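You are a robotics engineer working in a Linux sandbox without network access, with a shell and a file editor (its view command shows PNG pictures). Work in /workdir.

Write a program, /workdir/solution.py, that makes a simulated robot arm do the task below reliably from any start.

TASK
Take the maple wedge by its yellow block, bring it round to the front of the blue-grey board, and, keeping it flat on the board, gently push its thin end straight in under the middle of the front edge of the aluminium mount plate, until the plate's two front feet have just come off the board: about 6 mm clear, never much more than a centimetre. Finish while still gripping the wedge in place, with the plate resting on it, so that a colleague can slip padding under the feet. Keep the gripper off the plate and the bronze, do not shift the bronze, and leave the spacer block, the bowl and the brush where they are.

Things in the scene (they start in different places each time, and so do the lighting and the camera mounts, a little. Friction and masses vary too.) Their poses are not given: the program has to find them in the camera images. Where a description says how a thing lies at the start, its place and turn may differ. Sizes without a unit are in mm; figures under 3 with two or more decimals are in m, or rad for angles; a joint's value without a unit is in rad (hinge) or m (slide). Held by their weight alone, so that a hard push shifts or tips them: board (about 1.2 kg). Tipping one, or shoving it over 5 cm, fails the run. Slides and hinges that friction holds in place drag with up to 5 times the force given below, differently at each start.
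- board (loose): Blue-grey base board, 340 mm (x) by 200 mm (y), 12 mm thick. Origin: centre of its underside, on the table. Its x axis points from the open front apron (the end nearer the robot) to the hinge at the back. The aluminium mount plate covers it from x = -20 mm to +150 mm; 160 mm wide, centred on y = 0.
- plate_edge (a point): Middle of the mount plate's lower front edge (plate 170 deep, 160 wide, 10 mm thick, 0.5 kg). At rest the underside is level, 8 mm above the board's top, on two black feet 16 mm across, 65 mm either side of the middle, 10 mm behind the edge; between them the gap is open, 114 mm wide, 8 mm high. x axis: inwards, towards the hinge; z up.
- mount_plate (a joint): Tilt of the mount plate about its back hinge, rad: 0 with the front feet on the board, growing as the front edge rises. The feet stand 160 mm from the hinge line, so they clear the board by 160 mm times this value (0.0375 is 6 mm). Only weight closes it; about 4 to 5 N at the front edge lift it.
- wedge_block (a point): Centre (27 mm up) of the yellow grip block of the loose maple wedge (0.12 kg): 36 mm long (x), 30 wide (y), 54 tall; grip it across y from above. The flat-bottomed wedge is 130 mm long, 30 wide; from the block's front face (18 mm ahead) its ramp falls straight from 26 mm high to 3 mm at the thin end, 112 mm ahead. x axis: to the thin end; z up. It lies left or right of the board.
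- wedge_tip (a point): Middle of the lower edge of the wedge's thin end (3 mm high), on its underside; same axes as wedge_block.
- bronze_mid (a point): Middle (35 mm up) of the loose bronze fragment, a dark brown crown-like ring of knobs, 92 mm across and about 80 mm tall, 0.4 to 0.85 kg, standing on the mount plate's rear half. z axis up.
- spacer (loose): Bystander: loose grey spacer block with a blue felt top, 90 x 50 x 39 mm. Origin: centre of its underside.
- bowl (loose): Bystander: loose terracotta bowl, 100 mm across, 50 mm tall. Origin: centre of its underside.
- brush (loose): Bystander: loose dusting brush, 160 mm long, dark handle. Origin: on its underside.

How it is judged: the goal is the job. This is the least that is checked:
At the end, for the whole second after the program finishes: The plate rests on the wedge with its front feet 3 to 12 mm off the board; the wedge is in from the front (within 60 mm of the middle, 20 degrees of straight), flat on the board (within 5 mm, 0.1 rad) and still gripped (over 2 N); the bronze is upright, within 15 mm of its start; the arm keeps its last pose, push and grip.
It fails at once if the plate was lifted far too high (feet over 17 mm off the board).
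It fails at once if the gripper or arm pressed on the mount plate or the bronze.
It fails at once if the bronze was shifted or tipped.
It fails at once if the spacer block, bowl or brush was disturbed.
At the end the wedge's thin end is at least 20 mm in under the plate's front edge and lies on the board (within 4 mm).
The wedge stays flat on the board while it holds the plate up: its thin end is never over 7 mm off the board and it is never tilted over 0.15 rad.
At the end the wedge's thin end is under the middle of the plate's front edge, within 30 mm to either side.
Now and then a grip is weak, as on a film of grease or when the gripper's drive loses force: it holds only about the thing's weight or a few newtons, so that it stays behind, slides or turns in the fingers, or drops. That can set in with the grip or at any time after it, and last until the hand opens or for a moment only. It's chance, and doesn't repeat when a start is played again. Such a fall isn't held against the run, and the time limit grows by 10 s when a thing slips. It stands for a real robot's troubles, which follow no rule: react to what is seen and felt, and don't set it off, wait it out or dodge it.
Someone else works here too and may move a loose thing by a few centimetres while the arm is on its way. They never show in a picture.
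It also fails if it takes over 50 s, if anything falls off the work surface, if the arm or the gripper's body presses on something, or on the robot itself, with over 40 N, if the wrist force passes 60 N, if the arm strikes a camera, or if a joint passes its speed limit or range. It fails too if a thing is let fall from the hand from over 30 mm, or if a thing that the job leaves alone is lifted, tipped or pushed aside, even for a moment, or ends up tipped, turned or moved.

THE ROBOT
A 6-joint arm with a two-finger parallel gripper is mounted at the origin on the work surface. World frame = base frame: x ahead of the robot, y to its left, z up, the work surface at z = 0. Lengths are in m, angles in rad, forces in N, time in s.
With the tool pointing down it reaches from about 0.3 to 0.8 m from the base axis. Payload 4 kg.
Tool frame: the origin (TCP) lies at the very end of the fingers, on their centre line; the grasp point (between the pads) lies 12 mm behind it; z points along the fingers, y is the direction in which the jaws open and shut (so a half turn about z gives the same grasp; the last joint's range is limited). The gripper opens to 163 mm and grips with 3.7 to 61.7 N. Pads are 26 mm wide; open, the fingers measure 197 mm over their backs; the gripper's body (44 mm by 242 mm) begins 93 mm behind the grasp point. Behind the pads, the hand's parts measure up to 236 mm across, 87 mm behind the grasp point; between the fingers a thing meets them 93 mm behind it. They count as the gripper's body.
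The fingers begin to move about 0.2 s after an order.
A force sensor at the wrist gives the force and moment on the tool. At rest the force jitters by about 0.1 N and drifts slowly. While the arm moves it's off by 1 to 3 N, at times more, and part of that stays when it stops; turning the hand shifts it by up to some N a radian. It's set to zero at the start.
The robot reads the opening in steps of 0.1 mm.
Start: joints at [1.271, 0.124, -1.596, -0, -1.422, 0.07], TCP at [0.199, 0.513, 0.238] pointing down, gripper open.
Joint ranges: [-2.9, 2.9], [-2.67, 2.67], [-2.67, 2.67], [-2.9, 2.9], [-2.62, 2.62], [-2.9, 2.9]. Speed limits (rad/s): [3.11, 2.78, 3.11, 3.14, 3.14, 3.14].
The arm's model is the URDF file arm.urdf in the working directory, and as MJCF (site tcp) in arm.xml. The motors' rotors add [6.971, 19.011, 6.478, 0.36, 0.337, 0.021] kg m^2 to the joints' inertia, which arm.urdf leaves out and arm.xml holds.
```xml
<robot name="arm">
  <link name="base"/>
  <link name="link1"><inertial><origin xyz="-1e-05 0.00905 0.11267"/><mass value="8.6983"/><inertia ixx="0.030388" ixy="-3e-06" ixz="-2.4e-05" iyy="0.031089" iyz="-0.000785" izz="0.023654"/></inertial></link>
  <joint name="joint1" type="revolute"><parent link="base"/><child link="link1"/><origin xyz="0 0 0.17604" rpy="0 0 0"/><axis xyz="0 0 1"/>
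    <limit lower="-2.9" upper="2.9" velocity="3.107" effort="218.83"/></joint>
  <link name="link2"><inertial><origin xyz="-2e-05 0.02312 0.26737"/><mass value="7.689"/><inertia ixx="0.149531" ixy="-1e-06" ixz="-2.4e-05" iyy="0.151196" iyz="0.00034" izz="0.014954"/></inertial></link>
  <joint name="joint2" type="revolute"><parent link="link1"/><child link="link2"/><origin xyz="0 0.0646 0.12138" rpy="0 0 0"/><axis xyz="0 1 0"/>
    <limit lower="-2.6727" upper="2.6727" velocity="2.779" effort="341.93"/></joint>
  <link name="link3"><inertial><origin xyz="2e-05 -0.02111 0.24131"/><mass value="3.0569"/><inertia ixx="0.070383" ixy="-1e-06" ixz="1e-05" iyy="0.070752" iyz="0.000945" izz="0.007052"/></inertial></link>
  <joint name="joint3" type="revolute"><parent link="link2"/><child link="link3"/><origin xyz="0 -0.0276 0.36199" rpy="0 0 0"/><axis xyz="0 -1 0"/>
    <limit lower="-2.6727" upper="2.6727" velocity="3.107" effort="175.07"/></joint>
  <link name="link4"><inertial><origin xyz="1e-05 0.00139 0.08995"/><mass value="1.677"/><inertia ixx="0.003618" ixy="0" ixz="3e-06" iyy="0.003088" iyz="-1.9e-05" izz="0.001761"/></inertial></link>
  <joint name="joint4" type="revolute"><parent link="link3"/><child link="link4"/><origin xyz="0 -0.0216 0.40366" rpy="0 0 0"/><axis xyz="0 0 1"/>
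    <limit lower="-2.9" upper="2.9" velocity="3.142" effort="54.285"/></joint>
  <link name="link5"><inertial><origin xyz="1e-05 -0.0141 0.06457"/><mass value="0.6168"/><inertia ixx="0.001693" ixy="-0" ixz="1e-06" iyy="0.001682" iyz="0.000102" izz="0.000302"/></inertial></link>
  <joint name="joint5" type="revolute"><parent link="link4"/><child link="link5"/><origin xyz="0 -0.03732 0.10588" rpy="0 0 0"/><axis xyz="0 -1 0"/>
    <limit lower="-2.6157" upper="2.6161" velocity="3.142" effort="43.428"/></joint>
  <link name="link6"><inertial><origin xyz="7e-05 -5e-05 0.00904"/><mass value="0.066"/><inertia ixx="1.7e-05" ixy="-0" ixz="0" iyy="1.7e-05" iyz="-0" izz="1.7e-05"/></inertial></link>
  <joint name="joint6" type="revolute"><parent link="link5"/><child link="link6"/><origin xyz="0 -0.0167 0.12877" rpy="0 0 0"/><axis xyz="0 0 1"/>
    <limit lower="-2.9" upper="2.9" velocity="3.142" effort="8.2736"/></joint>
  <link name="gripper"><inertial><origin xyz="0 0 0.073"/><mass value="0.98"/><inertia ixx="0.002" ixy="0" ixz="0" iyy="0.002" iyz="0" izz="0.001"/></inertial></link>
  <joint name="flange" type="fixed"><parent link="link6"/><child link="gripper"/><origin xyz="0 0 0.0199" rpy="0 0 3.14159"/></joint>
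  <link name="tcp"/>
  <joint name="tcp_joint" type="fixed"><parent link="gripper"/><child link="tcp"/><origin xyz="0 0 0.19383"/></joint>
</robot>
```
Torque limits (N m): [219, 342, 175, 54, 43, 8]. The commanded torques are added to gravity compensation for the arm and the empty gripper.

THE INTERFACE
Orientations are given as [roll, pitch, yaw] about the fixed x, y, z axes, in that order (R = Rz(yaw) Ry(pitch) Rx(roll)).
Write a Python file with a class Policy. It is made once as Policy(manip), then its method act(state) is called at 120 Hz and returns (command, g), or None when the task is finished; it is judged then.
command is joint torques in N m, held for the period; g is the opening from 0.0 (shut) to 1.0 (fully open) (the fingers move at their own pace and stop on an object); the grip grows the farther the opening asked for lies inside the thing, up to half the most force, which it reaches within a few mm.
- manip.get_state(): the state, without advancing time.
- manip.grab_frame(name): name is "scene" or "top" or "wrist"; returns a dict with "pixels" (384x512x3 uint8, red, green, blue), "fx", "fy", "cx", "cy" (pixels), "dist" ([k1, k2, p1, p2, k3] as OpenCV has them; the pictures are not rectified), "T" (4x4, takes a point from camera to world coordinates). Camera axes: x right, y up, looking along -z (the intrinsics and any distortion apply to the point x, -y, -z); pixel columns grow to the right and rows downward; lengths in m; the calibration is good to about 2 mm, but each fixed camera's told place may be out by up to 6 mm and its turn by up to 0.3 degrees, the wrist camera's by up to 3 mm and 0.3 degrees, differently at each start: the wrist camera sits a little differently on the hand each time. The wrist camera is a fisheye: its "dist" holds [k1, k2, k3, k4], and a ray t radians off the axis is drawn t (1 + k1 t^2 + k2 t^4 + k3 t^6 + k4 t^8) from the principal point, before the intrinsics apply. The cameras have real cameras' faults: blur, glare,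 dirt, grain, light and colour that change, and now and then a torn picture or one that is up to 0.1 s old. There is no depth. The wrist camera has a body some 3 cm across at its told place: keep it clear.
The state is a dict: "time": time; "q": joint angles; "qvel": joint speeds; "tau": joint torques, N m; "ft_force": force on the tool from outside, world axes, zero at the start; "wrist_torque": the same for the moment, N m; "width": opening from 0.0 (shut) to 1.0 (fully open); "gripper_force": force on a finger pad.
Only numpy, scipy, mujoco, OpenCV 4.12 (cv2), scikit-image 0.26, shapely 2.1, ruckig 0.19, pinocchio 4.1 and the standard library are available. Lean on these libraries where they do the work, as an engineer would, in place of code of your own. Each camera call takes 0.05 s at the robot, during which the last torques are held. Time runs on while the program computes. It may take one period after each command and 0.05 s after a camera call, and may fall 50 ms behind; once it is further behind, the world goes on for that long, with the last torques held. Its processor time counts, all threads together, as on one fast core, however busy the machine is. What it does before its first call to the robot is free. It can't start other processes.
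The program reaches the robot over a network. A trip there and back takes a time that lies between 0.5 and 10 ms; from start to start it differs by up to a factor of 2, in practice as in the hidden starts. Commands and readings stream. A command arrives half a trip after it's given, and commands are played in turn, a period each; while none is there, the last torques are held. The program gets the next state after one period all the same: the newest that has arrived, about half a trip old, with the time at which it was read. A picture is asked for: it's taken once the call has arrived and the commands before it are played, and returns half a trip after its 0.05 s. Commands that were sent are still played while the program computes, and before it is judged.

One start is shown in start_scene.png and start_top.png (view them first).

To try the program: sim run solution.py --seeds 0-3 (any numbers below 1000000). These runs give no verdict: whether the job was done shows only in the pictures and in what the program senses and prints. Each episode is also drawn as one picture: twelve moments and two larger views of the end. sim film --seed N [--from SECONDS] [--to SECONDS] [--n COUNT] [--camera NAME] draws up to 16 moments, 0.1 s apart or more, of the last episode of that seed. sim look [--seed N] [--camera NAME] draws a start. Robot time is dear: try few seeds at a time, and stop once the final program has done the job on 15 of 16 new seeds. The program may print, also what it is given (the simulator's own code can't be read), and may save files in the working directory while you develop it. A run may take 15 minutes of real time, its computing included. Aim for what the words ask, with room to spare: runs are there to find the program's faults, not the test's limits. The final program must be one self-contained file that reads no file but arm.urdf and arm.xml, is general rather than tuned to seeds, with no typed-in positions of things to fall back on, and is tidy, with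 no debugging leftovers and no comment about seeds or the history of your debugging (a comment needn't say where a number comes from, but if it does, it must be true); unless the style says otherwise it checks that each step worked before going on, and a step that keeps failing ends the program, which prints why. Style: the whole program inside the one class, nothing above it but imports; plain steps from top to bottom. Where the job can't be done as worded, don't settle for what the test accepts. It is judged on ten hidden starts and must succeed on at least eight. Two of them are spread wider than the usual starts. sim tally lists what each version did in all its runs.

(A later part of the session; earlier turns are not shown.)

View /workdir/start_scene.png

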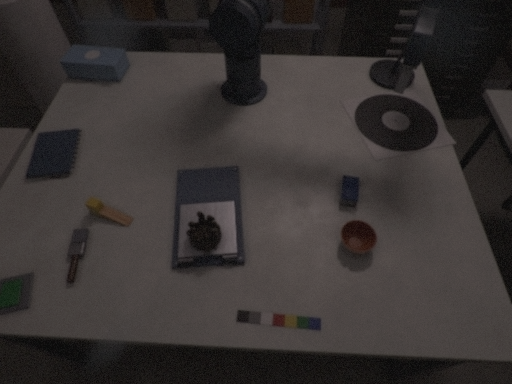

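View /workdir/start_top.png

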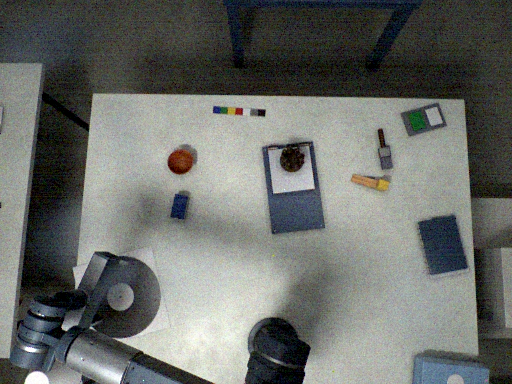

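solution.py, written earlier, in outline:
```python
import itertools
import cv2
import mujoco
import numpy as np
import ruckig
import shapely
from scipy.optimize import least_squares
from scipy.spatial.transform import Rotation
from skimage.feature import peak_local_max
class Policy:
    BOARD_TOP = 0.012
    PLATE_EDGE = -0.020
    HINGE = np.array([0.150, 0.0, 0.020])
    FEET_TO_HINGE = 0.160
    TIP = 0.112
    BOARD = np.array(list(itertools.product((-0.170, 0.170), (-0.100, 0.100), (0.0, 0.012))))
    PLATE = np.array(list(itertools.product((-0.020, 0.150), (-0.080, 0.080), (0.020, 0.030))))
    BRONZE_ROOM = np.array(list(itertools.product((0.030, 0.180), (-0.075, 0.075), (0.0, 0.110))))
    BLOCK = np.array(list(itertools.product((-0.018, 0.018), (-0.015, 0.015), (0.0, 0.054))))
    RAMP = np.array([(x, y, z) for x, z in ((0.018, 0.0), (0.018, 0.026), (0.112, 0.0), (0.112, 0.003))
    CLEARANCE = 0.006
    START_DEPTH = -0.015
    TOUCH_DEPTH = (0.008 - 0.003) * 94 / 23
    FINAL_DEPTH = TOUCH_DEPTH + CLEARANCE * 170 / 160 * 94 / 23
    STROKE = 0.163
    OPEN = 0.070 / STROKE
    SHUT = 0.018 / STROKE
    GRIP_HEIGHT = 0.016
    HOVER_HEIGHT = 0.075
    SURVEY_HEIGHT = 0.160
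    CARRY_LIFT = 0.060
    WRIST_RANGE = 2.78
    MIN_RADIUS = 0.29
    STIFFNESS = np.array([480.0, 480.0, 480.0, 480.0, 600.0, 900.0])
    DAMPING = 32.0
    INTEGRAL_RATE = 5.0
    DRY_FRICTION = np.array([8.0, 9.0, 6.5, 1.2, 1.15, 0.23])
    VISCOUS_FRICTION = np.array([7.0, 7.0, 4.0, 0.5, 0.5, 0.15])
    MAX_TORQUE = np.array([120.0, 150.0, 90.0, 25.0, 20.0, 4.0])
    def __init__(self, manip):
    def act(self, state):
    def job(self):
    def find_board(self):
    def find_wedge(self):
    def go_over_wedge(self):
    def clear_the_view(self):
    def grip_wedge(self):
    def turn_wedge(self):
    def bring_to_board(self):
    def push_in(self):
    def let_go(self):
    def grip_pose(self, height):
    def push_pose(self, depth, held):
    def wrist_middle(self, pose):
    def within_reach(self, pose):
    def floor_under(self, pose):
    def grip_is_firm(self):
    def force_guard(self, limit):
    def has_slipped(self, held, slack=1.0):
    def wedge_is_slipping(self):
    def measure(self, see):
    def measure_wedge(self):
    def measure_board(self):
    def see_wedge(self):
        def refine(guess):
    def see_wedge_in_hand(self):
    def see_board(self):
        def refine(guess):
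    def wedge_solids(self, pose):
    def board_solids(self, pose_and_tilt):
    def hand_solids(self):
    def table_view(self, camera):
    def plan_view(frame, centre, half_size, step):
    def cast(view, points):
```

```bash
cd /workdir; cat > wrap.py <<'E'

import pickle, time, traceback
Base=Policy
class Spy:
    def __init__(s,m,p): s.m=m; s.p=p
    def get_state(s): return s.m.get_state()
    def grab_frame(s,n):
        f=s.m.grab_frame(n); p=s.p; p.frames.append((n,dict(p.state),f,p.board,p.wedge,p.held)); return f
class Policy(Base):
    def __init__(s,m):
        s.frames=[]; s.log=[]; s.fits=[]; s.inj={}
        Base.__init__(s,Spy(m,s))
    def fit_outline(s,view,ch,solids,guess,spread,hidden):
        t=time.perf_counter(); v,sh=Base.fit_outline(s,view,ch,solids,guess,spread,hidden)
        s.fits.append((s.state['time'],len(s.frames)-1,view,solids(v),hidden,v.copy(),sh,time.perf_counter()-t)); return v,sh
    def act(s,st):
        try: r=Base.act(s,st)
        except Exception: traceback.print_exc(); print(traceback.format_exc()); r=None
        s.log.append(np.r_[st['time'],s.target,s.hand_pose(),st['ft_force'],st['width']*163,st['gripper_force'],s.joints-st['q'],st['qvel'],st['wrist_torque']])
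        if r is None:
            name='d/run_%d.pkl'%(time.time()*1000%1e8); print('log',name,'t',round(st['time'],1))
            fits=[(a,b,dict(v,image=v['image'].astype(np.uint8)),*rest) for a,b,v,*rest in s.fits]
            pickle.dump((s.frames,np.array(s.log),fits),open(name,'wb'))
        elif INJECT: r=INJECT(s,st,r)
        return r
INJECT=None
E
cat > show.py <<'E'
import pickle,sys,cv2,numpy as np
from solution import Policy as P
np.set_printoptions(precision=1,suppress=True,linewidth=220,floatmode='fixed')
F,L,fits=pickle.load(open(sys.argv[1],'rb')); out=[]
for t,i,v,S,H,val,sh,dt in fits:
    print(round(t,2),val*1000,round(sh,2),round(dt*1000))
    k=min(300/v['image'].shape[1],300/v['image'].shape[0])
    im=cv2.resize(v['image'][...,::-1],None,fx=k,fy=k)
    for Q,c in [(q,(0,255,0)) for q,_ in S]+[(h,(0,0,255)) for h in H]:
        cv2.polylines(im,[cv2.convexHull((((P.cast(v,Q)/v['step']+.5)*k-.5)*16).round().astype(np.int32))],True,c,1,cv2.LINE_8,4)
    o=np.zeros((300,300,3),np.uint8); o[:im.shape[0],:im.shape[1]]=im; cv2.putText(o,'%.1f %.2f'%(t,sh),(2,294),0,.5,(255,255,255)); out.append(o)
out=[out[i] for i in np.unique(np.linspace(0,len(out)-1,24).astype(int))]
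while len(out)%6: out.append(out[0]*0)
cv2.imwrite('m.png',np.vstack([np.hstack(out[k:k+6]) for k in range(0,len(out),6)]))
if len(sys.argv)>2:
    a,b,n=float(sys.argv[2]),float(sys.argv[3]),int(sys.argv[4])
    for r in L[(L[:,0]>a)&(L[:,0]<b)][::n]: print('%.2f'%r[0],r[1:5]*1000,'err',np.r_[r[5:8]-r[1:4],P.wrap(r[8]-r[4])]*1000,'F',r[9:12],'g',r[12:14],'eq',r[14:20]*1000)
E
cat solution.py wrap.py > dev.py; sim run dev.py --seeds 1; python show.py $(ls -t d/run*|head -1) 0 50 16
```

View /workdir/m.png

```text
seed 1: ran (30.16 s, 0.07 s of it while the program computed)
  peaks (forces smoothed over 0.04 s; joint_speed as a share of its limit): {'wrist_N': 4.48, 'joint_speed': 0.45}
  printed:
    Taking the wedge anew: it slipped on the way
    DBG 18.3333 -0.018299795413721624 [-0.0382998   0.01147198  0.01291002 -0.01934131] [-0.00077586  0.00233032 -0.01511176 -0.01849944 -0.10854322] 0.0 2.9884878800464154
    Taking the wedge anew: it slipped during the push
    DBG 26.4833 0.018596733562055125 [-0.00140327 -0.00059775  0.01237046 -0.0229006 ] [ 0.00608292  0.00215494 -0.0155615  -0.02052499 -0.1332048 ] 0.0 2.8413833836426154
    DBG 28.85 0.04662142889521939 [0.02662143 0.0006677  0.01267228 0.01165359] [ 0.00614513  0.00158541 -0.01529276 -0.00787919 -0.13375326] 3.8498532680597224 6.691236651702338
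    log d/run_88241603.pkl t 28.9
seed 1 drawn, picture: /workdir/pics/film_2_1.png
1 run
1.84 [494.0 337.8  -3.2 810.5] 1.0 30
1.92 [493.9 337.8  -3.3 809.4] 1.0 16
2.8 [493.7 338.0  -3.1 808.9] 1.0 12
2.87 [493.7 338.0  -3.1 809.4] 1.0 16
4.54 [493.6 338.3  -2.6 807.6] 0.94 20
4.61 [493.6 338.3  -2.6 808.1] 0.95 19
5.75 [ -0.3   2.4 -16.2 -28.9 -35.1] 0.99 23
5.83 [ -0.3   2.3 -16.3 -27.4 -35.1] 1.0 14
5.9 [ -0.4   2.2 -16.6 -26.6 -47.5] 1.0 12
6.2 [  0.3   2.3 -16.8 -27.9 -45.1] 0.99 13
6.5 [  0.3   1.9 -21.4 -22.3 -48.2] 1.0 17
6.8 [  0.2   2.3 -21.2 -23.7 -40.0] 1.0 17
7.1 [  0.2   2.3 -21.2 -23.0 -38.8] 1.0 18
7.4 [  0.1   2.3 -21.3 -23.0 -38.7] 1.0 17
7.7 [  0.2   2.1 -21.1 -21.9 -38.6] 1.0 16
8.0 [  0.3   2.2 -20.9 -23.1 -34.6] 1.0 21
8.3 [  0.4   2.0 -20.8 -19.6 -31.5] 1.0 21
8.61 [  0.4   1.8 -20.3 -17.8 -27.4] 1.0 18
8.91 [  0.3   1.9 -20.6 -19.3 -31.2] 1.0 17
9.22 [  0.0   2.4 -20.7 -22.2 -24.2] 0.99 23
9.52 [  0.2   1.7 -20.4 -18.5 -26.9] 1.0 28
9.82 [  0.1   2.1 -20.8 -21.6 -28.6] 1.0 26
10.12 [  0.1   2.0 -20.6 -21.6 -25.2] 1.0 17
10.43 [  0.2   1.9 -20.8 -23.1 -33.9] 1.0 19
10.73 [  1.6   1.2 -17.1 -19.1  -3.8] 0.99 16
11.03 [  1.1   1.9 -16.1 -19.0 -91.5] 0.99 21
11.34 [  0.9   1.8 -15.9 -16.6 -97.8] 1.0 24
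11.69 [580.6 -48.8  -2.0 270.1  20.2] 0.93 23
11.77 [580.6 -48.8  -2.1 270.1  21.3] 0.93 16
11.98 [  1.0   1.8 -15.9 -17.0 -87.1] 1.0 16
12.05 [  1.0   1.7 -15.8 -15.0 -96.1] 1.0 15
14.53 [434.2 -77.9  11.9 267.3] 1.0 21
14.59 [434.3 -77.9  11.9 267.5] 1.0 18
16.38 [433.9 -77.8  12.1 268.3] 0.94 16
16.45 [433.8 -77.8  12.1 267.8] 0.94 18
17.61 [  -0.7    2.1  -15.3  -16.1 -110.2] 1.0 26
17.68 [  -0.8    2.2  -15.2  -16.8 -107.0] 1.0 26
17.9 [580.9 -48.7  -2.0 270.0  18.6] 0.93 13
17.98 [580.9 -48.7  -1.9 270.2  18.7] 0.91 22
18.19 [  -0.9    2.3  -15.1  -19.0 -113.6] 1.0 17
18.26 [  -0.7    2.3  -15.2  -18.0 -103.5] 1.0 19
20.43 [579.7 -49.1  -1.9 269.3  18.5] 0.95 15
20.5 [579.6 -49.1  -1.9 269.7  18.4] 0.95 16
20.72 [   6.1    1.7  -15.2   -9.0 -107.0] 1.0 24
20.79 [   6.2    2.0  -15.2  -16.0 -109.7] 1.0 23
22.43 [466.9 -80.4  20.3 266.4] 0.98 14
22.5 [466.8 -80.5  20.1 266.5] 0.98 14
24.36 [463.9 -81.2  14.1 266.6] 0.97 21
24.43 [465.0 -80.9  14.0 267.0] 0.98 18
25.77 [   5.8    2.0  -15.6  -18.2 -126.8] 1.0 18
25.83 [   5.8    1.9  -15.7  -16.9 -130.0] 0.98 22
26.06 [579.6 -49.0  -1.7 269.6  17.7] 0.95 24
26.12 [579.6 -49.1  -1.8 269.8  17.8] 0.95 14
26.34 [   6.1    2.2  -15.6  -20.9 -132.1] 1.0 21
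26.42 [   6.1    2.1  -15.5  -20.1 -134.3] 1.0 18
28.43 [578.8 -49.4  -1.7 269.0  41.9] 0.99 26
28.49 [578.8 -49.4  -1.7 269.5  41.7] 0.99 15
28.71 [   5.9    1.5  -15.3   -5.6 -133.9] 1.0 17
28.78 [   6.4    1.7  -15.3  -10.1 -133.6] 1.0 18
0.01 [ 198.6  512.3  237.7 1201.0] err [-0.0 -0.0  0.0  0.0] F [ 0.1  0.0 -0.2] g [163.0   0.0] eq [ 0.0 -1.5 -1.6 -0.0  1.7  0.0]
0.46 [ 199.0  512.1  237.6 1200.4] err [-0.3 -0.3 -0.2  0.2] F [-0.9  0.3  1.2] g [122.4   0.0] eq [-0.4 -0.6 -0.3 -0.0  1.6 -0.2]
0.59 [ 209.6  506.1  234.7 1185.4] err [-0.1  0.0 -0.5 -1.0] F [-1.2  1.2  0.3] g [96.2  0.0] eq [-0.2 -0.2  0.9 -0.1 -1.1 -1.1]
0.72 [ 240.4  488.4  226.5 1141.6] err [-0.1 -0.4 -0.2 -0.7] F [-1.1  0.4 -1.9] g [73.4  0.0] eq [ 0.2  0.8  1.3 -0.1 -0.4 -0.5]
0.86 [ 284.4  463.2  214.7 1079.1] err [-0.1 -0.4 -0.0 -0.5] F [-0.9  0.2 -1.0] g [70.3  0.0] eq [ 0.3  1.2  1.3 -0.0 -0.3 -0.2]
0.99 [ 329.5  437.4  202.7 1015.0] err [-0.2 -0.2 -0.1  0.1] F [ 0.0 -0.3  0.2] g [70.0  0.0] eq [-0.1  0.4  0.7 -0.1 -0.1  0.0]
1.12 [374.6 411.5 190.6 951.0] err [ 0.0 -0.1 -0.0 -0.1] F [-0.6  0.0 -0.4] g [70.0  0.0] eq [ 0.2  0.1  0.2 -0.0 -0.1  0.1]
1.26 [419.6 385.7 178.6 887.0] err [ 0.1 -0.1 -0.1 -0.1] F [-0.0  0.9 -0.2] g [70.0  0.0] eq [ 0.3 -0.1  0.0 -0.0 -0.1  0.2]
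1.39 [460.8 362.2 167.5 828.5] err [ 0.3 -0.1 -0.2 -0.3] F [ 2.0 -0.3 -0.6] g [70.0  0.0] eq [ 0.5 -0.7 -0.5 -0.0 -0.1  0.1]
1.52 [484.1 348.8 161.3 795.3] err [0.1 0.4 0.1 0.4] F [ 1.3 -0.6 -0.1] g [70.0  0.0] eq [-0.4 -0.7 -1.0 -0.0  0.2 -0.1]
1.66 [489.0 346.0 160.0 788.4] err [-0.1  0.4  0.1  0.5] F [ 0.2 -0.0 -0.5] g [70.0  0.0] eq [-0.6 -0.2 -0.6 -0.0  0.3 -0.1]
1.79 [489.0 346.0 160.0 788.4] err [-0.1  0.4  0.1  0.5] F [-0.2  0.2 -0.0] g [70.0  0.0] eq [-0.6 -0.2 -0.6 -0.0  0.3 -0.1]
2.05 [489.0 346.0 159.5 788.5] err [-0.1  0.5  0.4  0.3] F [-0.2  0.8  1.4] g [70.0  0.0] eq [-0.7  0.0 -0.8 -0.0  0.6 -0.3]
2.18 [489.8 344.8 147.1 791.7] err [ 0.3 -0.4 -0.1 -0.5] F [0.4 0.8 0.9] g [70.0  0.0] eq [ 0.9  0.0  0.2 -0.0 -0.4  0.4]
2.32 [491.6 341.8 115.8 799.6] err [-0.1 -0.4 -0.4 -0.4] F [0.8 0.4 0.5] g [70.0  0.0] eq [ 0.5  0.2  1.0 -0.0 -0.6  0.1]
2.45 [493.3 338.9  85.7 807.3] err [ 0.0 -0.1 -0.2 -0.0] F [-0.0 -0.6 -1.2] g [70.0  0.0] eq [ 0.2 -0.1  0.2 -0.1 -0.2  0.2]
2.58 [493.9 337.9  75.3 809.9] err [0.2 0.2 0.4 0.0] F [-0.1  0.3 -0.4] g [70.0  0.0] eq [-0.0  0.0 -0.8 -0.0  0.5  0.0]
2.72 [494.0 337.8  75.0 810.0] err [0.2 0.2 0.4 0.0] F [-0.1  0.2  0.0] g [70.0  0.0] eq [-0.1  0.1 -0.8 -0.0  0.5 -0.0]
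2.98 [493.9 337.8  75.0 809.9] err [0.2 0.2 0.4 0.1] F [-0.3  0.2 -0.2] g [70.0  0.0] eq [-0.1  0.1 -0.8 -0.0  0.5  0.0]
3.11 [493.7 338.0  75.0 809.1] err [-0.4 -0.4 -0.4  1.2] F [-0.0  0.4  0.2] g [70.0  0.0] eq [ 0.1 -0.2  0.5 -0.0  0.6  1.3]
3.24 [493.7 338.0  74.2 809.1] err [ 0.2  0.0 -0.2  1.2] F [-0.0  0.4  0.2] g [70.0  0.0] eq [ 0.1 -0.1  0.3 -0.0 -1.0  1.3]
3.38 [493.7 338.0  69.7 809.1] err [ 0.1 -0.0 -0.2  1.2] F [-0.4  0.1  0.1] g [70.0  0.0] eq [ 0.1 -0.2  0.3 -0.0 -0.8  1.3]
3.51 [493.7 338.0  61.3 809.1] err [ 0.1 -0.0 -0.1  1.2] F [-0.6  0.3 -0.0] g [70.0  0.0] eq [ 0.1 -0.0  0.1 -0.0 -0.3  1.3]
3.64 [493.7 338.0  52.0 809.1] err [ 0.0 -0.1  0.0  1.2] F [ 0.5 -0.0 -0.8] g [70.0  0.0] eq [ 0.1  0.1  0.1 -0.0 -0.1  1.3]
3.77 [493.7 338.0  42.7 809.1] err [ 0.0 -0.1 -0.0  1.2] F [ 0.0  0.4 -0.1] g [70.0  0.0] eq [ 0.1 -0.0 -0.0 -0.0 -0.0  1.3]
3.91 [493.7 338.0  33.3 809.1] err [ 0.0 -0.1  0.0  1.2] F [-0.8  0.1  0.1] g [70.0  0.0] eq [ 0.1  0.0  0.0 -0.0  0.0  1.3]
4.04 [493.7 338.0  24.3 809.1] err [ 0.0 -0.1 -0.0  1.2] F [-0.3  0.6 -0.2] g [70.0  0.0] eq [ 0.1 -0.0  0.0 -0.0 -0.0  1.3]
4.17 [493.7 338.0  18.1 809.1] err [ 0.1 -0.0  0.0  1.2] F [ 0.0  0.0 -0.2] g [70.0  0.0] eq [ 0.1 -0.0 -0.0 -0.0 -0.0  1.3]
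4.31 [493.7 338.0  16.1 809.1] err [ 0.1 -0.0  0.1  1.2] F [-0.0 -0.1 -0.0] g [70.0  0.0] eq [ 0.1  0.1 -0.2 -0.0  0.1  1.3]
4.44 [493.7 338.0  16.0 809.1] err [ 0.1 -0.0  0.1  1.2] F [-0.2 -0.0 -0.0] g [70.0  0.0] eq [ 0.1  0.1 -0.2 -0.0  0.1  1.3]
4.69 [493.7 338.0  16.0 809.1] err [ 0.1 -0.0  0.1  1.2] F [-0.3 -0.0 -0.1] g [70.0  0.0] eq [ 0.1  0.1 -0.2 -0.0  0.1  1.3]
4.83 [493.6 338.3  16.0 807.9] err [-0.3  0.3 -0.0 -8.0] F [-0.1  0.5 -0.2] g [70.0  0.0] eq [-0.6  0.1  0.1 -0.0  0.0 -8.6]
4.96 [493.6 338.3  16.0 807.9] err [-0.3  0.3 -0.0 -7.9] F [-0.3  0.0  0.1] g [70.0  0.0] eq [-0.7  0.1  0.1 -0.0  0.1 -8.5]
5.09 [493.6 338.3  16.0 807.9] err [-0.3  0.3 -0.0 -7.9] F [-0.2 -0.0  0.3] g [70.0  0.0] eq [-0.7  0.1  0.1 -0.0  0.0 -8.5]
5.22 [493.6 338.3  16.0 807.9] err [-0.3  0.3 -0.0 -3.7] F [-0.1  0.1  0.2] g [51.9  0.0] eq [-0.7  0.1  0.1 -0.0  0.0 -4.4]
5.36 [493.6 338.3  16.0 807.9] err [-0.3  0.3 -0.0 -0.8] F [-0.2  0.3  0.0] g [30.0 30.5] eq [-0.7  0.0  0.1 -0.0  0.0 -1.4]
5.49 [493.6 338.3  16.0 807.9] err [-0.3  0.3 -0.0 -0.5] F [ 0.1  0.1 -0.1] g [30.0 30.5] eq [-0.7  0.1  0.1 -0.0  0.0 -1.1]
5.62 [493.6 338.3  16.0 807.9] err [-0.3  0.2 -0.0 -0.6] F [-0.2  0.4  0.2] g [30.0 30.5] eq [-0.6  0.1  0.1 -0.0  0.0 -1.1]
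5.83 [493.6 338.3  16.0 807.9] err [-0.1 -0.0 -0.0  0.8] F [ 0.0 -0.2  0.3] g [30.0 30.5] eq [-0.1  0.1  0.1 -0.0  0.0  0.8]
6.08 [493.6 338.3  18.5 807.9] err [ 0.2  0.2 -0.5  0.8] F [ 0.2 -0.2 -0.9] g [30.0 30.5] eq [-0.1 -0.8  0.1 -0.0 -1.5  0.8]
6.28 [493.6 338.3  33.1 807.9] err [0.1 0.1 0.2 0.8] F [-0.2  0.1 -1.2] g [30.0 30.5] eq [-0.1  0.3 -0.1 -0.0 -0.0  0.8]
6.41 [493.6 338.3  46.4 807.9] err [ 0.1  0.0 -0.1  0.7] F [-0.1  0.4 -0.8] g [30.0 30.5] eq [ 0.0 -0.2  0.0 -0.0 -0.4  0.8]
6.61 [493.6 338.3  65.7 807.9] err [0.2 0.1 0.6 0.7] F [ 0.1  0.4 -0.3] g [30.0 30.5] eq [ 0.1  0.5 -0.6 -0.0  0.8  0.8]
6.74 [493.6 338.3  73.8 807.9] err [ 0.0 -0.0 -0.3  0.7] F [-0.1 -0.4 -0.5] g [30.0 30.5] eq [ 0.1 -0.3  0.1 -0.0 -0.4  0.8]
6.93 [493.6 338.3  76.0 807.9] err [ 0.0 -0.0 -0.3  0.7] F [-0.0  0.4 -1.3] g [30.0 30.5] eq [ 0.1 -0.4  0.1 -0.0 -0.5  0.8]
7.07 [492.7 336.8  76.0 807.9] err [ 0.4 -0.6  0.1  7.0] F [ 0.6  0.2 -1.3] g [30.0 30.5] eq [ 1.3 -0.2 -0.6 -0.1  0.7  8.3]
7.26 [482.4 320.6  76.0 807.9] err [ 0.0 -0.6  0.0  3.2] F [ 0.1 -0.0 -1.4] g [30.0 30.5] eq [ 0.9  0.3  0.3 -0.0  0.7  4.1]
7.39 [469.9 301.0  76.0 807.9] err [-0.1 -0.3  0.0  1.1] F [-0.5 -0.7 -1.4] g [30.0 30.5] eq [ 0.5  0.2  0.3 -0.0  0.4  1.6]
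7.59 [450.6 270.6  76.0 807.9] err [-0.0 -0.1 -0.0  0.6] F [-0.4 -0.2 -1.6] g [30.0 30.5] eq [ 0.1 -0.1 -0.1 -0.0  0.2  0.8]
7.78 [432.1 241.5  76.0 807.9] err [-0.1 -0.0 -0.0  0.1] F [-0.4 -1.0 -0.7] g [30.0 30.5] eq [ 0.0  0.0  0.0 -0.0  0.2  0.2]
7.92 [419.2 221.2  76.0 807.9] err [0.0 0.0 0.0 0.1] F [-1.0 -0.5 -0.7] g [30.0 30.5] eq [-0.0 -0.0 -0.0 -0.0 -0.1  0.1]
8.11 [400.7 192.1  76.0 807.9] err [ 0.0  0.0 -0.1 -0.1] F [-0.1  0.2 -1.0] g [30.0 30.5] eq [ 0.0 -0.1  0.1 -0.0 -0.3 -0.1]
8.24 [387.8 171.9  76.0 807.9] err [0.3 0.2 0.0 0.0] F [-0.6  0.4 -1.6] g [30.0 30.5] eq [-0.1  0.0 -0.0 -0.0 -0.9 -0.0]
8.44 [373.0 148.5  76.0 807.9] err [-0.1 -0.2  0.1 -0.0] F [-0.7 -0.4 -1.5] g [30.0 30.5] eq [ 0.3  0.6  0.4 -0.0  0.0  0.3]
8.57 [370.0 143.9  76.0 807.9] err [0.3 0.2 0.1 0.2] F [-0.4 -0.3 -1.3] g [30.0 30.5] eq [-0.1 -0.5 -0.7 -0.0 -0.2  0.1]
8.77 [369.9 143.7  76.0 802.1] err [0.3 0.2 0.1 3.8] F [ 0.1 -0.0 -1.0] g [30.0 30.5] eq [-0.1 -0.5 -0.6 -0.0 -0.2  3.7]
8.90 [369.9 143.7  76.0 727.7] err [0.3 0.2 0.1 2.4] F [-0.5 -0.2 -1.6] g [30.0 30.5] eq [-0.1 -0.5 -0.6 -0.0 -0.2  2.3]
9.09 [369.9 143.7  76.0 478.1] err [0.3 0.2 0.1 0.9] F [-0.4 -0.2 -1.6] g [30.0 30.5] eq [-0.1 -0.3 -0.6 -0.0 -0.2  0.8]
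9.28 [369.9 143.7  76.0 302.7] err [ 0.3  0.2  0.2 -2.2] F [-0.1  0.5 -1.2] g [30.0 30.5] eq [-0.1 -0.1 -0.6 -0.0 -0.2 -2.4]
9.42 [369.9 143.7  76.0 288.1] err [0.2 0.2 0.1 0.5] F [-0.4  0.4 -1.2] g [30.0 30.5] eq [-0.1 -0.0 -0.3 -0.0 -0.2  0.4]
9.62 [371.0 139.9  75.4 288.1] err [-1.6 -0.6 -0.9 -6.8] F [-1.7  0.6 -1.6] g [30.0 30.5] eq [-0.3  0.5  2.5 -0.1  1.0 -7.1]
9.75 [374.3 128.2  73.7 288.1] err [-0.6 -0.5 -0.0 -0.6] F [-0.5  0.6 -0.3] g [30.0 30.5] eq [ 0.5  0.8  0.7 -0.1  1.3 -0.1]
9.94 [381.3 103.2  70.0 288.1] err [-0.2 -0.3  0.0 -0.8] F [-0.4  0.0 -1.6] g [30.0 30.5] eq [ 0.5  0.5  0.3 -0.0  0.5 -0.3]
10.07 [386.3  85.4  67.4 288.1] err [-0.2  0.0 -0.0 -0.1] F [ 0.4  0.0 -0.9] g [30.0 30.5] eq [-0.1  0.3  0.3 -0.0  0.1 -0.2]
10.27 [393.5  59.8  63.6 288.1] err [-0.0  0.0  0.0 -0.1] F [ 0.4 -0.5 -0.5] g [30.0 30.5] eq [-0.0  0.2  0.1 -0.0  0.0 -0.1]
10.40 [398.5  42.0  61.0 288.1] err [-0.1  0.0 -0.1  0.0] F [ 0.1  0.2 -1.3] g [30.0 30.5] eq [-0.0 -0.0  0.1 -0.0 -0.0 -0.0]
10.60 [406.1  15.3  57.1 288.1] err [-0.0 -0.0 -0.0 -0.1] F [ 0.7  0.0 -1.4] g [30.0 30.5] eq [ 0.1 -0.0  0.0 -0.0 -0.0 -0.0]
10.73 [413.3 -10.2  53.3 288.1] err [0.0 0.0 0.0 0.1] F [-0.6 -0.1 -1.4] g [30.0 30.5] eq [-19.3   8.8   5.6  -0.0   3.1 -19.3]
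10.93 [418.3 -28.0  50.7 288.1] err [ 0.0 -0.0  0.0 -0.1] F [-0.1 -0.0 -1.1] g [30.0 30.5] eq [ 0.0  0.0  0.0 -0.0 -0.0 -0.0]
11.12 [425.5 -53.6  46.9 288.1] err [0.0 0.1 0.0 0.3] F [-0.2  0.1 -0.9] g [30.0 30.5] eq [-0.2  0.1  0.1 -0.0 -0.1  0.1]
11.25 [430.0 -69.6  44.5 288.1] err [ 0.1 -0.1 -0.0 -0.2] F [ 0.2 -0.4 -0.9] g [30.0 30.5] eq [ 0.3 -0.2 -0.2 -0.0 -0.1  0.1]
11.45 [432.8 -79.7  43.0 288.1] err [0.0 0.0 0.0 0.7] F [-0.1 -0.4 -1.3] g [30.0 30.5] eq [-0.1 -0.0 -0.1 -0.0  0.1  0.7]
11.58 [432.9 -80.0  43.0 288.1] err [0.0 0.1 0.0 0.4] F [ 0.1 -0.1 -1.1] g [30.0 30.5] eq [-0.2  0.1 -0.1 -0.0  0.2  0.2]
11.84 [432.9 -80.0  43.0 288.1] err [0.0 0.1 0.1 0.4] F [-0.3 -0.3 -1.0] g [30.0 30.5] eq [-0.2  0.1 -0.1 -0.0  0.2  0.2]
11.97 [432.9 -80.0  43.0 288.1] err [0.0 0.1 0.0 0.4] F [-0.4  0.0 -1.2] g [30.0 30.5] eq [-0.2  0.1 -0.1 -0.0  0.2  0.2]
12.23 [432.9 -80.0  42.8 288.1] err [0.0 0.1 0.1 0.4] F [-0.5  0.2 -0.9] g [30.0 30.5] eq [-0.2  0.1 -0.2 -0.0  0.3  0.2]
12.37 [432.9 -80.0  40.8 288.1] err [ 0.2  0.1 -0.1  0.4] F [-0.4 -0.2 -1.1] g [30.0 30.5] eq [-0.2 -0.2 -0.1 -0.0 -0.4  0.2]
12.50 [432.9 -80.0  36.6 288.1] err [-0.0  0.1 -0.1  0.4] F [-0.6  0.2 -0.6] g [30.0 30.5] eq [-0.2 -0.1  0.1 -0.0 -0.2  0.2]
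12.63 [432.9 -80.0  31.8 288.1] err [ 0.0  0.1 -0.0  0.4] F [-0.5  0.2 -0.7] g [30.0 30.5] eq [-0.2 -0.0  0.0 -0.0 -0.1  0.2]
12.77 [432.9 -80.0  28.8 288.1] err [0.0 0.1 0.0 0.4] F [-0.8 -0.2 -0.8] g [30.0 30.5] eq [-0.2  0.0 -0.0 -0.0  0.0  0.2]
12.90 [432.9 -80.0  28.0 288.1] err [0.1 0.1 0.1 0.4] F [-0.3  0.3 -1.1] g [30.0 30.5] eq [-0.2  0.0 -0.2 -0.1  0.1  0.2]
13.03 [432.9 -80.0  28.0 288.1] err [0.1 0.1 0.1 0.4] F [-0.3  0.2 -1.0] g [30.0 30.5] eq [-0.2  0.1 -0.2 -0.0  0.1  0.2]
13.17 [432.9 -80.0  28.0 288.1] err [0.1 0.1 0.1 0.4] F [-0.5  0.1 -0.9] g [30.3  7.9] eq [-0.2  0.1 -0.2 -0.0  0.1  0.2]
13.30 [432.9 -80.0  28.0 288.1] err [0.1 0.1 0.1 0.4] F [-0.5  0.3  0.3] g [49.7  0.0] eq [-0.2  0.1 -0.2 -0.0  0.1  0.2]
13.43 [432.9 -80.0  28.0 288.1] err [0.1 0.1 0.1 0.4] F [-0.4  0.3  0.2] g [68.1  0.0] eq [-0.2  0.0 -0.2 -0.1  0.1  0.2]
13.57 [432.9 -80.0  32.1 288.1] err [ 0.0  0.1 -0.5  0.4] F [-0.4 -0.2 -0.8] g [69.9  0.0] eq [-0.2 -0.5  0.7 -0.0 -1.8  0.2]
13.70 [432.9 -80.0  49.4 288.1] err [-0.1  0.1  0.0  0.4] F [-0.5 -0.3 -1.3] g [70.0  0.0] eq [-0.2  0.6  0.5 -0.0 -0.1  0.2]
13.83 [432.9 -80.0  71.8 288.1] err [-0.0  0.1  0.1  0.3] F [ 0.4 -0.3 -0.2] g [70.0  0.0] eq [-0.1  0.4  0.2 -0.0  0.0  0.2]
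13.97 [432.9 -80.0  85.2 288.1] err [ 0.0 -0.1 -0.1  0.1] F [-0.6  0.3  0.8] g [70.0  0.0] eq [ 0.1 -0.3 -0.1 -0.0 -0.2  0.2]
14.10 [432.9 -80.0  87.0 288.1] err [-0.0 -0.0 -0.3  0.1] F [-0.5  0.3  0.2] g [70.0  0.0] eq [ 0.1 -0.6  0.1 -0.0 -0.4  0.2]
14.23 [432.4 -78.8  87.0 273.6] err [ 0.2 -0.7  0.2 -2.0] F [-0.3 -0.1  0.6] g [70.0  0.0] eq [ 1.6  0.1 -0.3 -0.0 -0.5 -0.3]
14.37 [431.9 -77.8  87.0 260.0] err [ 0.2 -0.6  0.2 -2.0] F [-0.5 -0.1 -0.0] g [70.0  0.0] eq [ 1.3  0.3 -0.1 -0.0 -0.6 -0.7]
14.50 [431.9 -77.8  87.0 260.0] err [ 0.2 -0.6  0.2 -2.0] F [-0.6  0.2 -0.3] g [70.0  0.0] eq [ 1.3  0.3 -0.1 -0.0 -0.6 -0.7]
14.75 [432.4 -77.8  87.0 261.5] err [-0.1 -0.5 -0.1 -3.0] F [-0.7 -0.3 -0.2] g [70.0  0.0] eq [ 1.1  0.3  0.4 -0.0 -0.5 -1.9]
14.88 [434.2 -77.9  87.0 267.2] err [ 0.1  0.1 -0.1 -0.0] F [0.0 0.1 0.1] g [70.0  0.0] eq [-0.3 -0.5 -0.1 -0.0 -0.4 -0.3]
15.02 [434.2 -77.9  86.9 267.4] err [ 0.1  0.1 -0.0 -0.1] F [-0.4 -0.2  0.0] g [70.0  0.0] eq [-0.3 -0.1 -0.1 -0.0 -0.1 -0.4]
15.15 [434.2 -77.9  84.5 267.4] err [-0.9  0.2  0.1 -0.1] F [-0.7 -0.4  0.1] g [70.0  0.0] eq [-0.3  0.2 -0.0 -0.0  3.0 -0.4]
15.28 [434.2 -77.9  77.8 267.4] err [-0.4  0.2 -0.0 -0.1] F [-0.5  0.3 -0.3] g [70.0  0.0] eq [-0.3  0.0  0.1 -0.0  1.1 -0.4]
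15.42 [434.2 -77.9  68.7 267.4] err [-0.1  0.2 -0.0 -0.1] F [ 0.2 -0.3  0.6] g [70.0  0.0] eq [-0.3  0.0  0.0 -0.0  0.4 -0.4]
15.55 [434.2 -77.9  59.3 267.4] err [-0.1  0.1  0.0 -0.1] F [-0.7  0.1 -0.1] g [70.0  0.0] eq [-0.3  0.1  0.0 -0.0  0.2 -0.4]
15.68 [434.2 -77.9  50.0 267.4] err [-0.0  0.1 -0.0 -0.1] F [-0.6  0.4 -0.5] g [70.0  0.0] eq [-0.3  0.0  0.0 -0.0  0.1 -0.4]
15.82 [434.2 -77.9  40.7 267.4] err [-0.0  0.1 -0.0 -0.1] F [-0.4  0.0 -0.8] g [70.0  0.0] eq [-0.3  0.0  0.0 -0.0  0.0 -0.4]
15.95 [434.2 -77.9  32.6 267.4] err [ 0.0  0.1 -0.1 -0.1] F [-0.4 -0.2 -0.2] g [70.0  0.0] eq [-0.3 -0.1  0.0 -0.0 -0.1 -0.4]
16.08 [434.2 -77.9  28.6 267.4] err [ 0.1  0.1  0.1 -0.1] F [-0.5 -0.4 -0.3] g [70.0  0.0] eq [-0.3  0.1 -0.1 -0.0  0.0 -0.4]
16.22 [434.2 -77.9  28.0 267.4] err [ 0.1  0.1  0.1 -0.1] F [-0.4 -0.4  0.3] g [70.0  0.0] eq [-0.3  0.1 -0.2 -0.0  0.2 -0.4]
16.35 [434.2 -77.9  28.0 267.4] err [ 0.1  0.1  0.1 -0.1] F [-0.5 -0.2  0.1] g [70.0  0.0] eq [-0.3  0.1 -0.2 -0.0  0.2 -0.4]
16.61 [434.1 -77.8  28.0 267.6] err [ 0.0  0.1  0.0 -0.3] F [-0.3 -0.2  0.2] g [70.0  0.0] eq [-0.2 -0.2 -0.2 -0.0  0.2 -0.5]
16.74 [433.8 -77.8  28.0 268.1] err [-0.4  0.1 -0.3  1.2] F [-0.4  0.1  0.4] g [70.0  0.0] eq [-0.1 -0.2  0.4 -0.0  0.2  1.1]
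16.88 [433.8 -77.8  28.0 268.1] err [-0.4  0.1 -0.3  1.2] F [-0.7 -0.2  0.2] g [70.0  0.0] eq [-0.1 -0.2  0.4 -0.0  0.2  1.1]
17.01 [433.8 -77.8  28.0 268.1] err [-0.4  0.1 -0.3  1.2] F [-0.6 -0.1  0.2] g [65.8  0.0] eq [-0.1 -0.2  0.4 -0.0  0.2  1.1]
17.14 [433.8 -77.8  28.0 268.1] err [-0.4  0.1 -0.3  1.2] F [-0.5 -0.2  0.1] g [42.4  0.0] eq [-0.1 -0.2  0.4 -0.0  0.2  1.1]
17.27 [433.8 -77.8  28.0 268.1] err [-0.3  0.1 -0.2  1.2] F [-0.8  0.0  0.9] g [30.0 30.5] eq [-0.1 -0.2  0.3 -0.0  0.2  1.1]
17.41 [433.8 -77.8  28.0 268.1] err [-0.3  0.1 -0.2  1.2] F [-0.8 -0.0  0.4] g [30.0 30.5] eq [-0.1 -0.2  0.3 -0.0  0.2  1.1]
17.54 [433.8 -77.8  28.0 268.1] err [-0.4  0.1 -0.2  1.2] F [-0.7  0.0 -0.7] g [30.0 30.5] eq [-0.1 -0.2  0.4 -0.0  0.2  1.1]
17.80 [433.8 -77.8  28.0 268.1] err [-0.3  0.1 -0.2  1.2] F [-0.9 -0.0 -1.0] g [30.0 30.5] eq [-0.1 -0.1  0.4 -0.0  0.2  1.1]
18.06 [433.8 -77.8  28.0 268.1] err [-0.3  0.1 -0.1  1.2] F [-0.4  0.0 -0.9] g [30.0 30.5] eq [-0.1  0.0  0.4 -0.0  0.2  1.1]
18.19 [433.8 -77.8  28.0 268.1] err [-0.1  0.1 -0.0  1.2] F [-0.4 -0.2 -0.7] g [30.0 30.5] eq [-0.1  0.0  0.0 -0.0  0.2  1.1]
18.45 [434.0 -77.8  28.0 268.1] err [0.5 0.0 0.5 1.1] F [-1.0  0.2 -1.0] g [30.0 30.5] eq [-0.1  0.4 -0.8 -0.0  0.2  1.0]
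18.58 [435.0 -78.0  28.0 268.9] err [ 0.8 -0.5  0.8 -0.9] F [-0.5 -0.1 -1.1] g [30.0 30.5] eq [ 0.9  0.7 -1.2 -0.0  0.1  0.0]
18.72 [437.2 -78.4  28.0 270.4] err [ 0.3 -0.5  0.3 -3.1] F [-0.3 -0.2 -1.1] g [30.0 30.5] eq [ 1.1  0.2 -0.4 -0.0 -0.2 -2.0]
18.85 [439.8 -78.9  28.0 272.2] err [ 0.3 -0.2  0.1 -4.9] F [-0.0  0.3 -1.0] g [30.0 30.5] eq [ 0.5  0.1 -0.1 -0.0 -0.6 -4.5]
18.98 [442.4 -79.5  28.0 274.0] err [ 0.4 -0.1  0.0 -1.4] F [-0.6 -0.1 -1.2] g [30.0 30.5] eq [ 0.1  0.1  0.0 -0.0 -1.1 -1.2]
19.12 [445.0 -80.0  28.0 275.8] err [ 0.5 -0.1 -0.0 -0.8] F [-0.7 -0.2 -1.5] g [30.0 30.5] eq [ 0.1  0.0  0.0 -0.0 -1.5 -0.6]
19.25 [447.7 -80.5  28.0 277.6] err [ 0.5 -0.0 -0.0 -0.3] F [-0.1 -0.3 -0.7] g [30.0 30.5] eq [ 0.0 -0.0  0.0 -0.0 -1.7 -0.3]
19.38 [450.3 -81.0  28.0 279.4] err [ 0.1  0.0 -0.0 -0.1] F [-0.0 -0.1 -1.2] g [30.0 30.5] eq [-0.0  0.0  0.0 -0.0 -0.4 -0.1]
19.52 [452.9 -81.5  28.0 281.3] err [ 0.0  0.0  0.0 -0.1] F [-0.4 -0.2 -1.1] g [30.0 30.5] eq [-0.0 -0.0 -0.0 -0.0 -0.0 -0.1]
19.65 [455.5 -82.0  28.0 283.1] err [-0.0  0.0 -0.0 -0.0] F [-0.5 -0.0 -1.1] g [30.0 30.5] eq [-0.0  0.0  0.0 -0.0  0.0 -0.0]
19.78 [458.1 -82.6  28.0 284.9] err [-0.0  0.0 -0.0 -0.0] F [-0.3 -0.6 -1.0] g [30.0 30.5] eq [-0.0 -0.0  0.0 -0.0  0.1 -0.0]
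19.92 [460.7 -83.1  28.0 286.7] err [ 0.0  0.0  0.0 -0.0] F [-0.3 -0.2 -1.0] g [30.0 30.5] eq [-0.0  0.0 -0.1 -0.0  0.1  0.0]
20.05 [462.7 -83.5  28.0 288.0] err [ 0.1  0.1 -0.0  0.1] F [-0.6  0.0 -1.3] g [30.0 30.5] eq [-0.2 -0.0 -0.0 -0.0 -0.2  0.0]
20.18 [463.4 -83.6  28.0 288.6] err [ 0.1  0.2 -0.0  0.0] F [-0.5 -0.1 -1.5] g [30.0 30.5] eq [-0.3  0.0  0.1 -0.0 -0.4 -0.3]
20.32 [463.5 -83.6  28.0 288.6] err [ 0.1  0.2 -0.0 -0.0] F [-0.5  0.1 -1.3] g [30.0 30.5] eq [-0.3  0.1  0.1 -0.0 -0.5 -0.3]
20.57 [463.5 -83.6  28.0 288.6] err [ 0.1  0.2 -0.0 -0.0] F [-0.5 -0.1 -1.4] g [30.0 30.5] eq [-0.3  0.1  0.1 -0.0 -0.5 -0.3]
20.70 [463.5 -83.6  28.0 288.6] err [ 0.1  0.2 -0.0 -0.0] F [-0.4  0.1 -1.2] g [30.0 30.5] eq [-0.3  0.1  0.1 -0.0 -0.5 -0.3]
20.96 [463.5 -83.6  28.0 288.6] err [ 0.1  0.2 -0.0 -0.0] F [-0.4  0.1 -1.5] g [30.0 30.5] eq [-0.4  0.1  0.1 -0.0 -0.5 -0.3]
21.09 [463.5 -83.6  28.0 288.6] err [ 0.1  0.2 -0.0 -0.0] F [-0.4  0.1 -1.3] g [30.0 30.5] eq [-0.3  0.1  0.1 -0.0 -0.5 -0.3]
21.23 [463.5 -83.6  28.0 288.6] err [ 0.2  0.2  0.0 -0.0] F [-0.5 -0.0 -0.4] g [45.1  0.0] eq [-0.3  0.1  0.1 -0.0 -0.5 -0.3]
21.36 [463.5 -83.6  28.0 288.6] err [ 0.1  0.0  0.0 -0.3] F [-0.4  0.1 -0.4] g [66.8  0.0] eq [-0.0  0.1  0.1 -0.0 -0.5 -0.3]
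21.49 [463.5 -83.6  30.5 288.6] err [-0.9  0.1 -0.2 -0.3] F [-0.7 -0.0 -1.3] g [69.8  0.0] eq [-0.0 -0.8 -0.3 -0.0  2.5 -0.3]
21.62 [463.5 -83.6  45.3 288.6] err [-0.2  0.0  0.3 -0.3] F [-0.7 -0.7 -1.0] g [70.0  0.0] eq [-0.0  0.2 -0.4 -0.0  1.5 -0.3]
21.76 [463.5 -83.6  67.9 288.6] err [-0.2  0.0  0.2 -0.3] F [-0.3 -0.0  0.7] g [70.0  0.0] eq [-0.0  0.4  0.0 -0.0  0.7 -0.3]
21.89 [463.5 -83.6  83.9 288.6] err [ 0.0  0.0 -0.0 -0.3] F [-0.9 -0.6  0.8] g [70.0  0.0] eq [-0.0 -0.2 -0.2 -0.0  0.2 -0.3]
22.02 [463.5 -83.6  87.0 288.6] err [-0.0  0.0 -0.3 -0.3] F [-0.7 -0.1 -0.0] g [70.0  0.0] eq [-0.0 -0.6  0.0 -0.0 -0.3 -0.3]
22.16 [462.8 -82.7  87.0 280.6] err [ 0.1 -0.7  0.1  4.1] F [-0.3 -0.1 -0.2] g [70.0  0.0] eq [ 1.4 -0.1 -0.3 -0.0 -0.2  5.6]
22.29 [462.1 -81.8  87.0 272.1] err [ 0.0 -0.7  0.2  0.9] F [-0.2 -0.2  0.1] g [70.0  0.0] eq [ 1.6  0.4 -0.0 -0.0 -0.2  2.6]
22.43 [462.1 -81.8  87.0 272.1] err [ 0.0 -0.7  0.2  0.9] F [-0.3 -0.1 -0.3] g [70.0  0.0] eq [ 1.6  0.4 -0.0 -0.0 -0.2  2.6]
22.68 [462.9 -81.5  87.0 271.2] err [-0.1 -0.0 -0.1 -0.7] F [-0.4 -0.2  0.2] g [70.0  0.0] eq [ 0.1  0.0  0.3 -0.0 -0.2 -0.5]
22.81 [466.1 -80.6  87.0 267.3] err [ 0.3  0.5 -0.2  0.4] F [0.2 0.2 0.2] g [70.0  0.0] eq [-1.1 -0.6 -0.3 -0.0 -0.5 -0.7]
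22.94 [466.8 -80.4  87.0 266.4] err [ 0.2  0.4 -0.1  0.4] F [-0.1  0.3  0.0] g [70.0  0.0] eq [-0.8 -0.1  0.1 -0.0 -0.6 -0.4]
23.07 [466.8 -80.4  86.0 266.4] err [-0.3  0.4  0.2  0.4] F [-0.3  0.6  0.6] g [70.0  0.0] eq [-0.8  0.2 -0.2 -0.0  1.5 -0.4]
23.21 [466.8 -80.4  81.2 266.4] err [-0.5  0.4 -0.0  0.4] F [0.3 0.2 0.4] g [70.0  0.0] eq [-0.8 -0.0  0.0 -0.0  1.6 -0.4]
23.34 [466.8 -80.4  72.7 266.4] err [-0.1  0.4 -0.0  0.4] F [-1.2 -0.1  0.1] g [70.0  0.0] eq [-0.8 -0.0  0.1 -0.0  0.5 -0.4]
23.48 [466.8 -80.4  63.4 266.4] err [-0.1  0.2  0.0  0.0] F [-0.1 -0.1 -0.1] g [70.0  0.0] eq [-0.4  0.0  0.0 -0.0  0.3 -0.4]
23.61 [466.8 -80.4  54.1 266.4] err [-0.0  0.1  0.0 -0.3] F [-0.3 -0.0  0.3] g [70.0  0.0] eq [-0.1  0.1  0.0 -0.0  0.1 -0.4]
23.74 [466.8 -80.4  44.7 266.4] err [ 0.0  0.0  0.0 -0.4] F [-0.6 -0.4 -0.1] g [70.0  0.0] eq [-0.0 -0.0 -0.0 -0.0  0.0 -0.4]
23.88 [466.8 -80.4  35.8 266.4] err [-0.0 -0.0 -0.0 -0.4] F [-0.3  0.3  0.0] g [70.0  0.0] eq [ 0.0 -0.1 -0.0 -0.0 -0.1 -0.4]
24.01 [466.8 -80.4  29.8 266.4] err [-0.0 -0.0 -0.0 -0.4] F [-0.4  0.5 -0.1] g [70.0  0.0] eq [ 0.0 -0.0 -0.0 -0.0  0.0 -0.4]
24.14 [466.8 -80.4  28.0 266.4] err [ 0.1 -0.0  0.1 -0.4] F [-0.4  0.2 -0.3] g [70.0  0.0] eq [ 0.0  0.1 -0.2 -0.0  0.1 -0.4]
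24.27 [466.8 -80.4  28.0 266.4] err [ 0.1 -0.0  0.1 -0.4] F [-0.5 -0.0  0.2] g [70.0  0.0] eq [ 0.0  0.1 -0.2 -0.0  0.1 -0.4]
24.53 [466.8 -80.4  28.0 266.4] err [ 0.1 -0.0  0.1 -0.4] F [-0.6  0.0  0.1] g [70.0  0.0] eq [ 0.0  0.1 -0.2 -0.0  0.1 -0.4]
24.67 [466.0 -80.7  28.0 266.5] err [-0.5 -0.6 -0.2 -2.5] F [-0.3  0.0  0.0] g [70.0  0.0] eq [ 1.4 -0.3  0.2 -0.0  0.4 -1.1]
24.80 [464.6 -81.0  28.0 266.7] err [-0.5 -0.5 -0.1 -0.5] F [-0.5  0.3 -0.1] g [70.0  0.0] eq [ 1.2 -0.1  0.3 -0.0  0.8  0.7]
24.93 [464.4 -81.1  28.0 266.8] err [-0.4 -0.4 -0.1 -0.5] F [-0.5  0.2  0.0] g [70.0  0.0] eq [ 1.0 -0.1  0.0 -0.0  0.8  0.5]
25.07 [464.4 -81.1  28.0 266.8] err [-0.4 -0.4 -0.1 -0.5] F [-0.3 -0.1  0.0] g [70.0  0.0] eq [ 1.0 -0.1  0.0 -0.0  0.8  0.5]
25.20 [464.4 -81.1  28.0 266.8] err [-0.4 -0.4 -0.1 -0.5] F [-0.3 -0.1  0.0] g [60.6  0.0] eq [ 1.0 -0.1  0.0 -0.0  0.8  0.5]
25.33 [464.4 -81.1  28.0 266.8] err [-0.4 -0.1 -0.1  0.1] F [-0.2  0.1  0.2] g [35.9  0.0] eq [ 0.4 -0.1  0.0 -0.0  0.8  0.5]
25.47 [464.4 -81.1  28.0 266.8] err [-0.3 -0.1 -0.1  0.3] F [-0.6 -0.3  0.2] g [30.0 30.5] eq [ 0.2 -0.1  0.0 -0.0  0.8  0.6]
25.60 [464.4 -81.1  28.0 266.8] err [-0.3  0.0 -0.1  0.5] F [-0.4 -0.0  0.4] g [30.0 30.5] eq [ 0.0 -0.1  0.0 -0.0  0.8  0.6]
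25.73 [464.4 -81.1  28.0 266.8] err [-0.3  0.0 -0.1  0.5] F [-0.3 -0.2  0.2] g [30.0 30.5] eq [ 0.0 -0.1  0.0 -0.0  0.8  0.6]
25.99 [464.4 -81.1  28.0 266.8] err [ 0.0  0.0 -0.1  0.5] F [-0.7  0.2  0.8] g [30.0 30.5] eq [ 0.0 -0.1  0.0 -0.0 -0.2  0.6]
26.24 [464.4 -81.1  28.0 266.8] err [ 0.0  0.0 -0.1  0.5] F [-0.5  0.2  0.6] g [30.0 30.5] eq [ 0.0 -0.1  0.0 -0.0 -0.2  0.6]
26.50 [464.4 -81.1  28.0 266.8] err [ 0.0  0.0 -0.1  0.5] F [-0.8  0.3  0.6] g [30.0 30.5] eq [ 0.0 -0.1  0.0 -0.0 -0.2  0.6]
26.63 [464.7 -81.0  28.0 267.0] err [0.2 0.3 0.1 1.1] F [-0.5  0.0 -1.0] g [30.0 30.5] eq [-0.7  0.5  0.2 -0.0 -0.3  0.5]
26.77 [466.1 -80.7  28.0 268.2] err [0.6 0.7 0.3 1.6] F [-0.5 -0.1 -0.7] g [30.0 30.5] eq [-1.5  0.6 -0.0 -0.0 -0.7  0.1]
26.90 [468.4 -80.3  28.0 270.3] err [0.6 0.3 0.1 0.1] F [-0.5  0.2 -0.6] g [30.0 30.5] eq [-0.7  0.2 -0.1 -0.0 -1.4 -0.6]
27.03 [471.1 -79.8  28.0 272.6] err [ 0.7  0.1 -0.0 -1.1] F [-0.5  0.5 -0.9] g [30.0 30.5] eq [-0.2  0.1  0.1 -0.0 -2.2 -1.3]
27.17 [473.7 -79.3  28.0 274.9] err [-0.2 -0.0 -0.1 -2.2] F [-3.0 -1.7  0.3] g [30.0 30.5] eq [ 0.1  0.0  0.2 -0.0  0.2 -2.1]
27.30 [476.3 -78.8  28.0 277.2] err [-1.0  0.0 -0.1 -2.8] F [-4.6 -1.1  0.9] g [30.0 30.5] eq [ 0.2  0.1  0.2 -0.0  2.6 -2.7]
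27.43 [478.9 -78.2  28.0 279.5] err [-0.7  0.1 -0.1 -0.4] F [-4.5 -1.0  0.1] g [30.0 30.5] eq [ 0.0 -0.0  0.1 -0.0  1.7 -0.4]
27.57 [481.5 -77.7  28.0 281.8] err [-0.3  0.0 -0.1  0.2] F [-4.5 -1.0 -0.6] g [30.0 30.5] eq [-0.0 -0.0  0.1 -0.0  0.8  0.2]
27.70 [484.1 -77.2  28.0 284.1] err [-0.0  0.0 -0.1  0.2] F [-3.9 -1.1 -0.6] g [30.0 30.5] eq [ 0.0 -0.0  0.1 -0.0 -0.2  0.2]
27.83 [486.8 -76.7  28.0 286.4] err [ 0.2 -0.0 -0.0  0.2] F [-3.7 -0.8 -1.3] g [30.0 30.5] eq [ 0.0 -0.0  0.0 -0.0 -0.7  0.2]
27.97 [489.2 -76.2  28.0 288.6] err [ 0.1  0.0 -0.0 -0.6] F [-3.7 -0.6 -2.2] g [30.0 30.5] eq [-0.0 -0.0  0.0 -0.0 -0.4 -0.6]
28.10 [490.7 -76.0  28.0 289.9] err [ 0.1 -0.0 -0.0 -1.2] F [-3.3 -0.6 -1.7] g [30.0 30.5] eq [ 0.1 -0.0  0.1 -0.0 -0.6 -1.1]
28.23 [491.1 -75.9  28.0 290.2] err [ 0.2 -0.1 -0.0 -1.4] F [-3.3 -0.4 -2.3] g [30.0 30.5] eq [ 0.2  0.1  0.2 -0.0 -0.7 -1.2]
28.37 [491.1 -75.9  28.0 290.2] err [ 0.2 -0.1 -0.0 -1.4] F [-3.3 -0.5 -2.3] g [30.0 30.5] eq [ 0.2  0.1  0.2 -0.0 -0.7 -1.2]
28.62 [491.1 -75.9  28.0 290.2] err [ 0.2 -0.1 -0.0 -1.4] F [-3.3 -0.3 -2.2] g [30.0 30.5] eq [ 0.2  0.1  0.2 -0.0 -0.7 -1.2]
```

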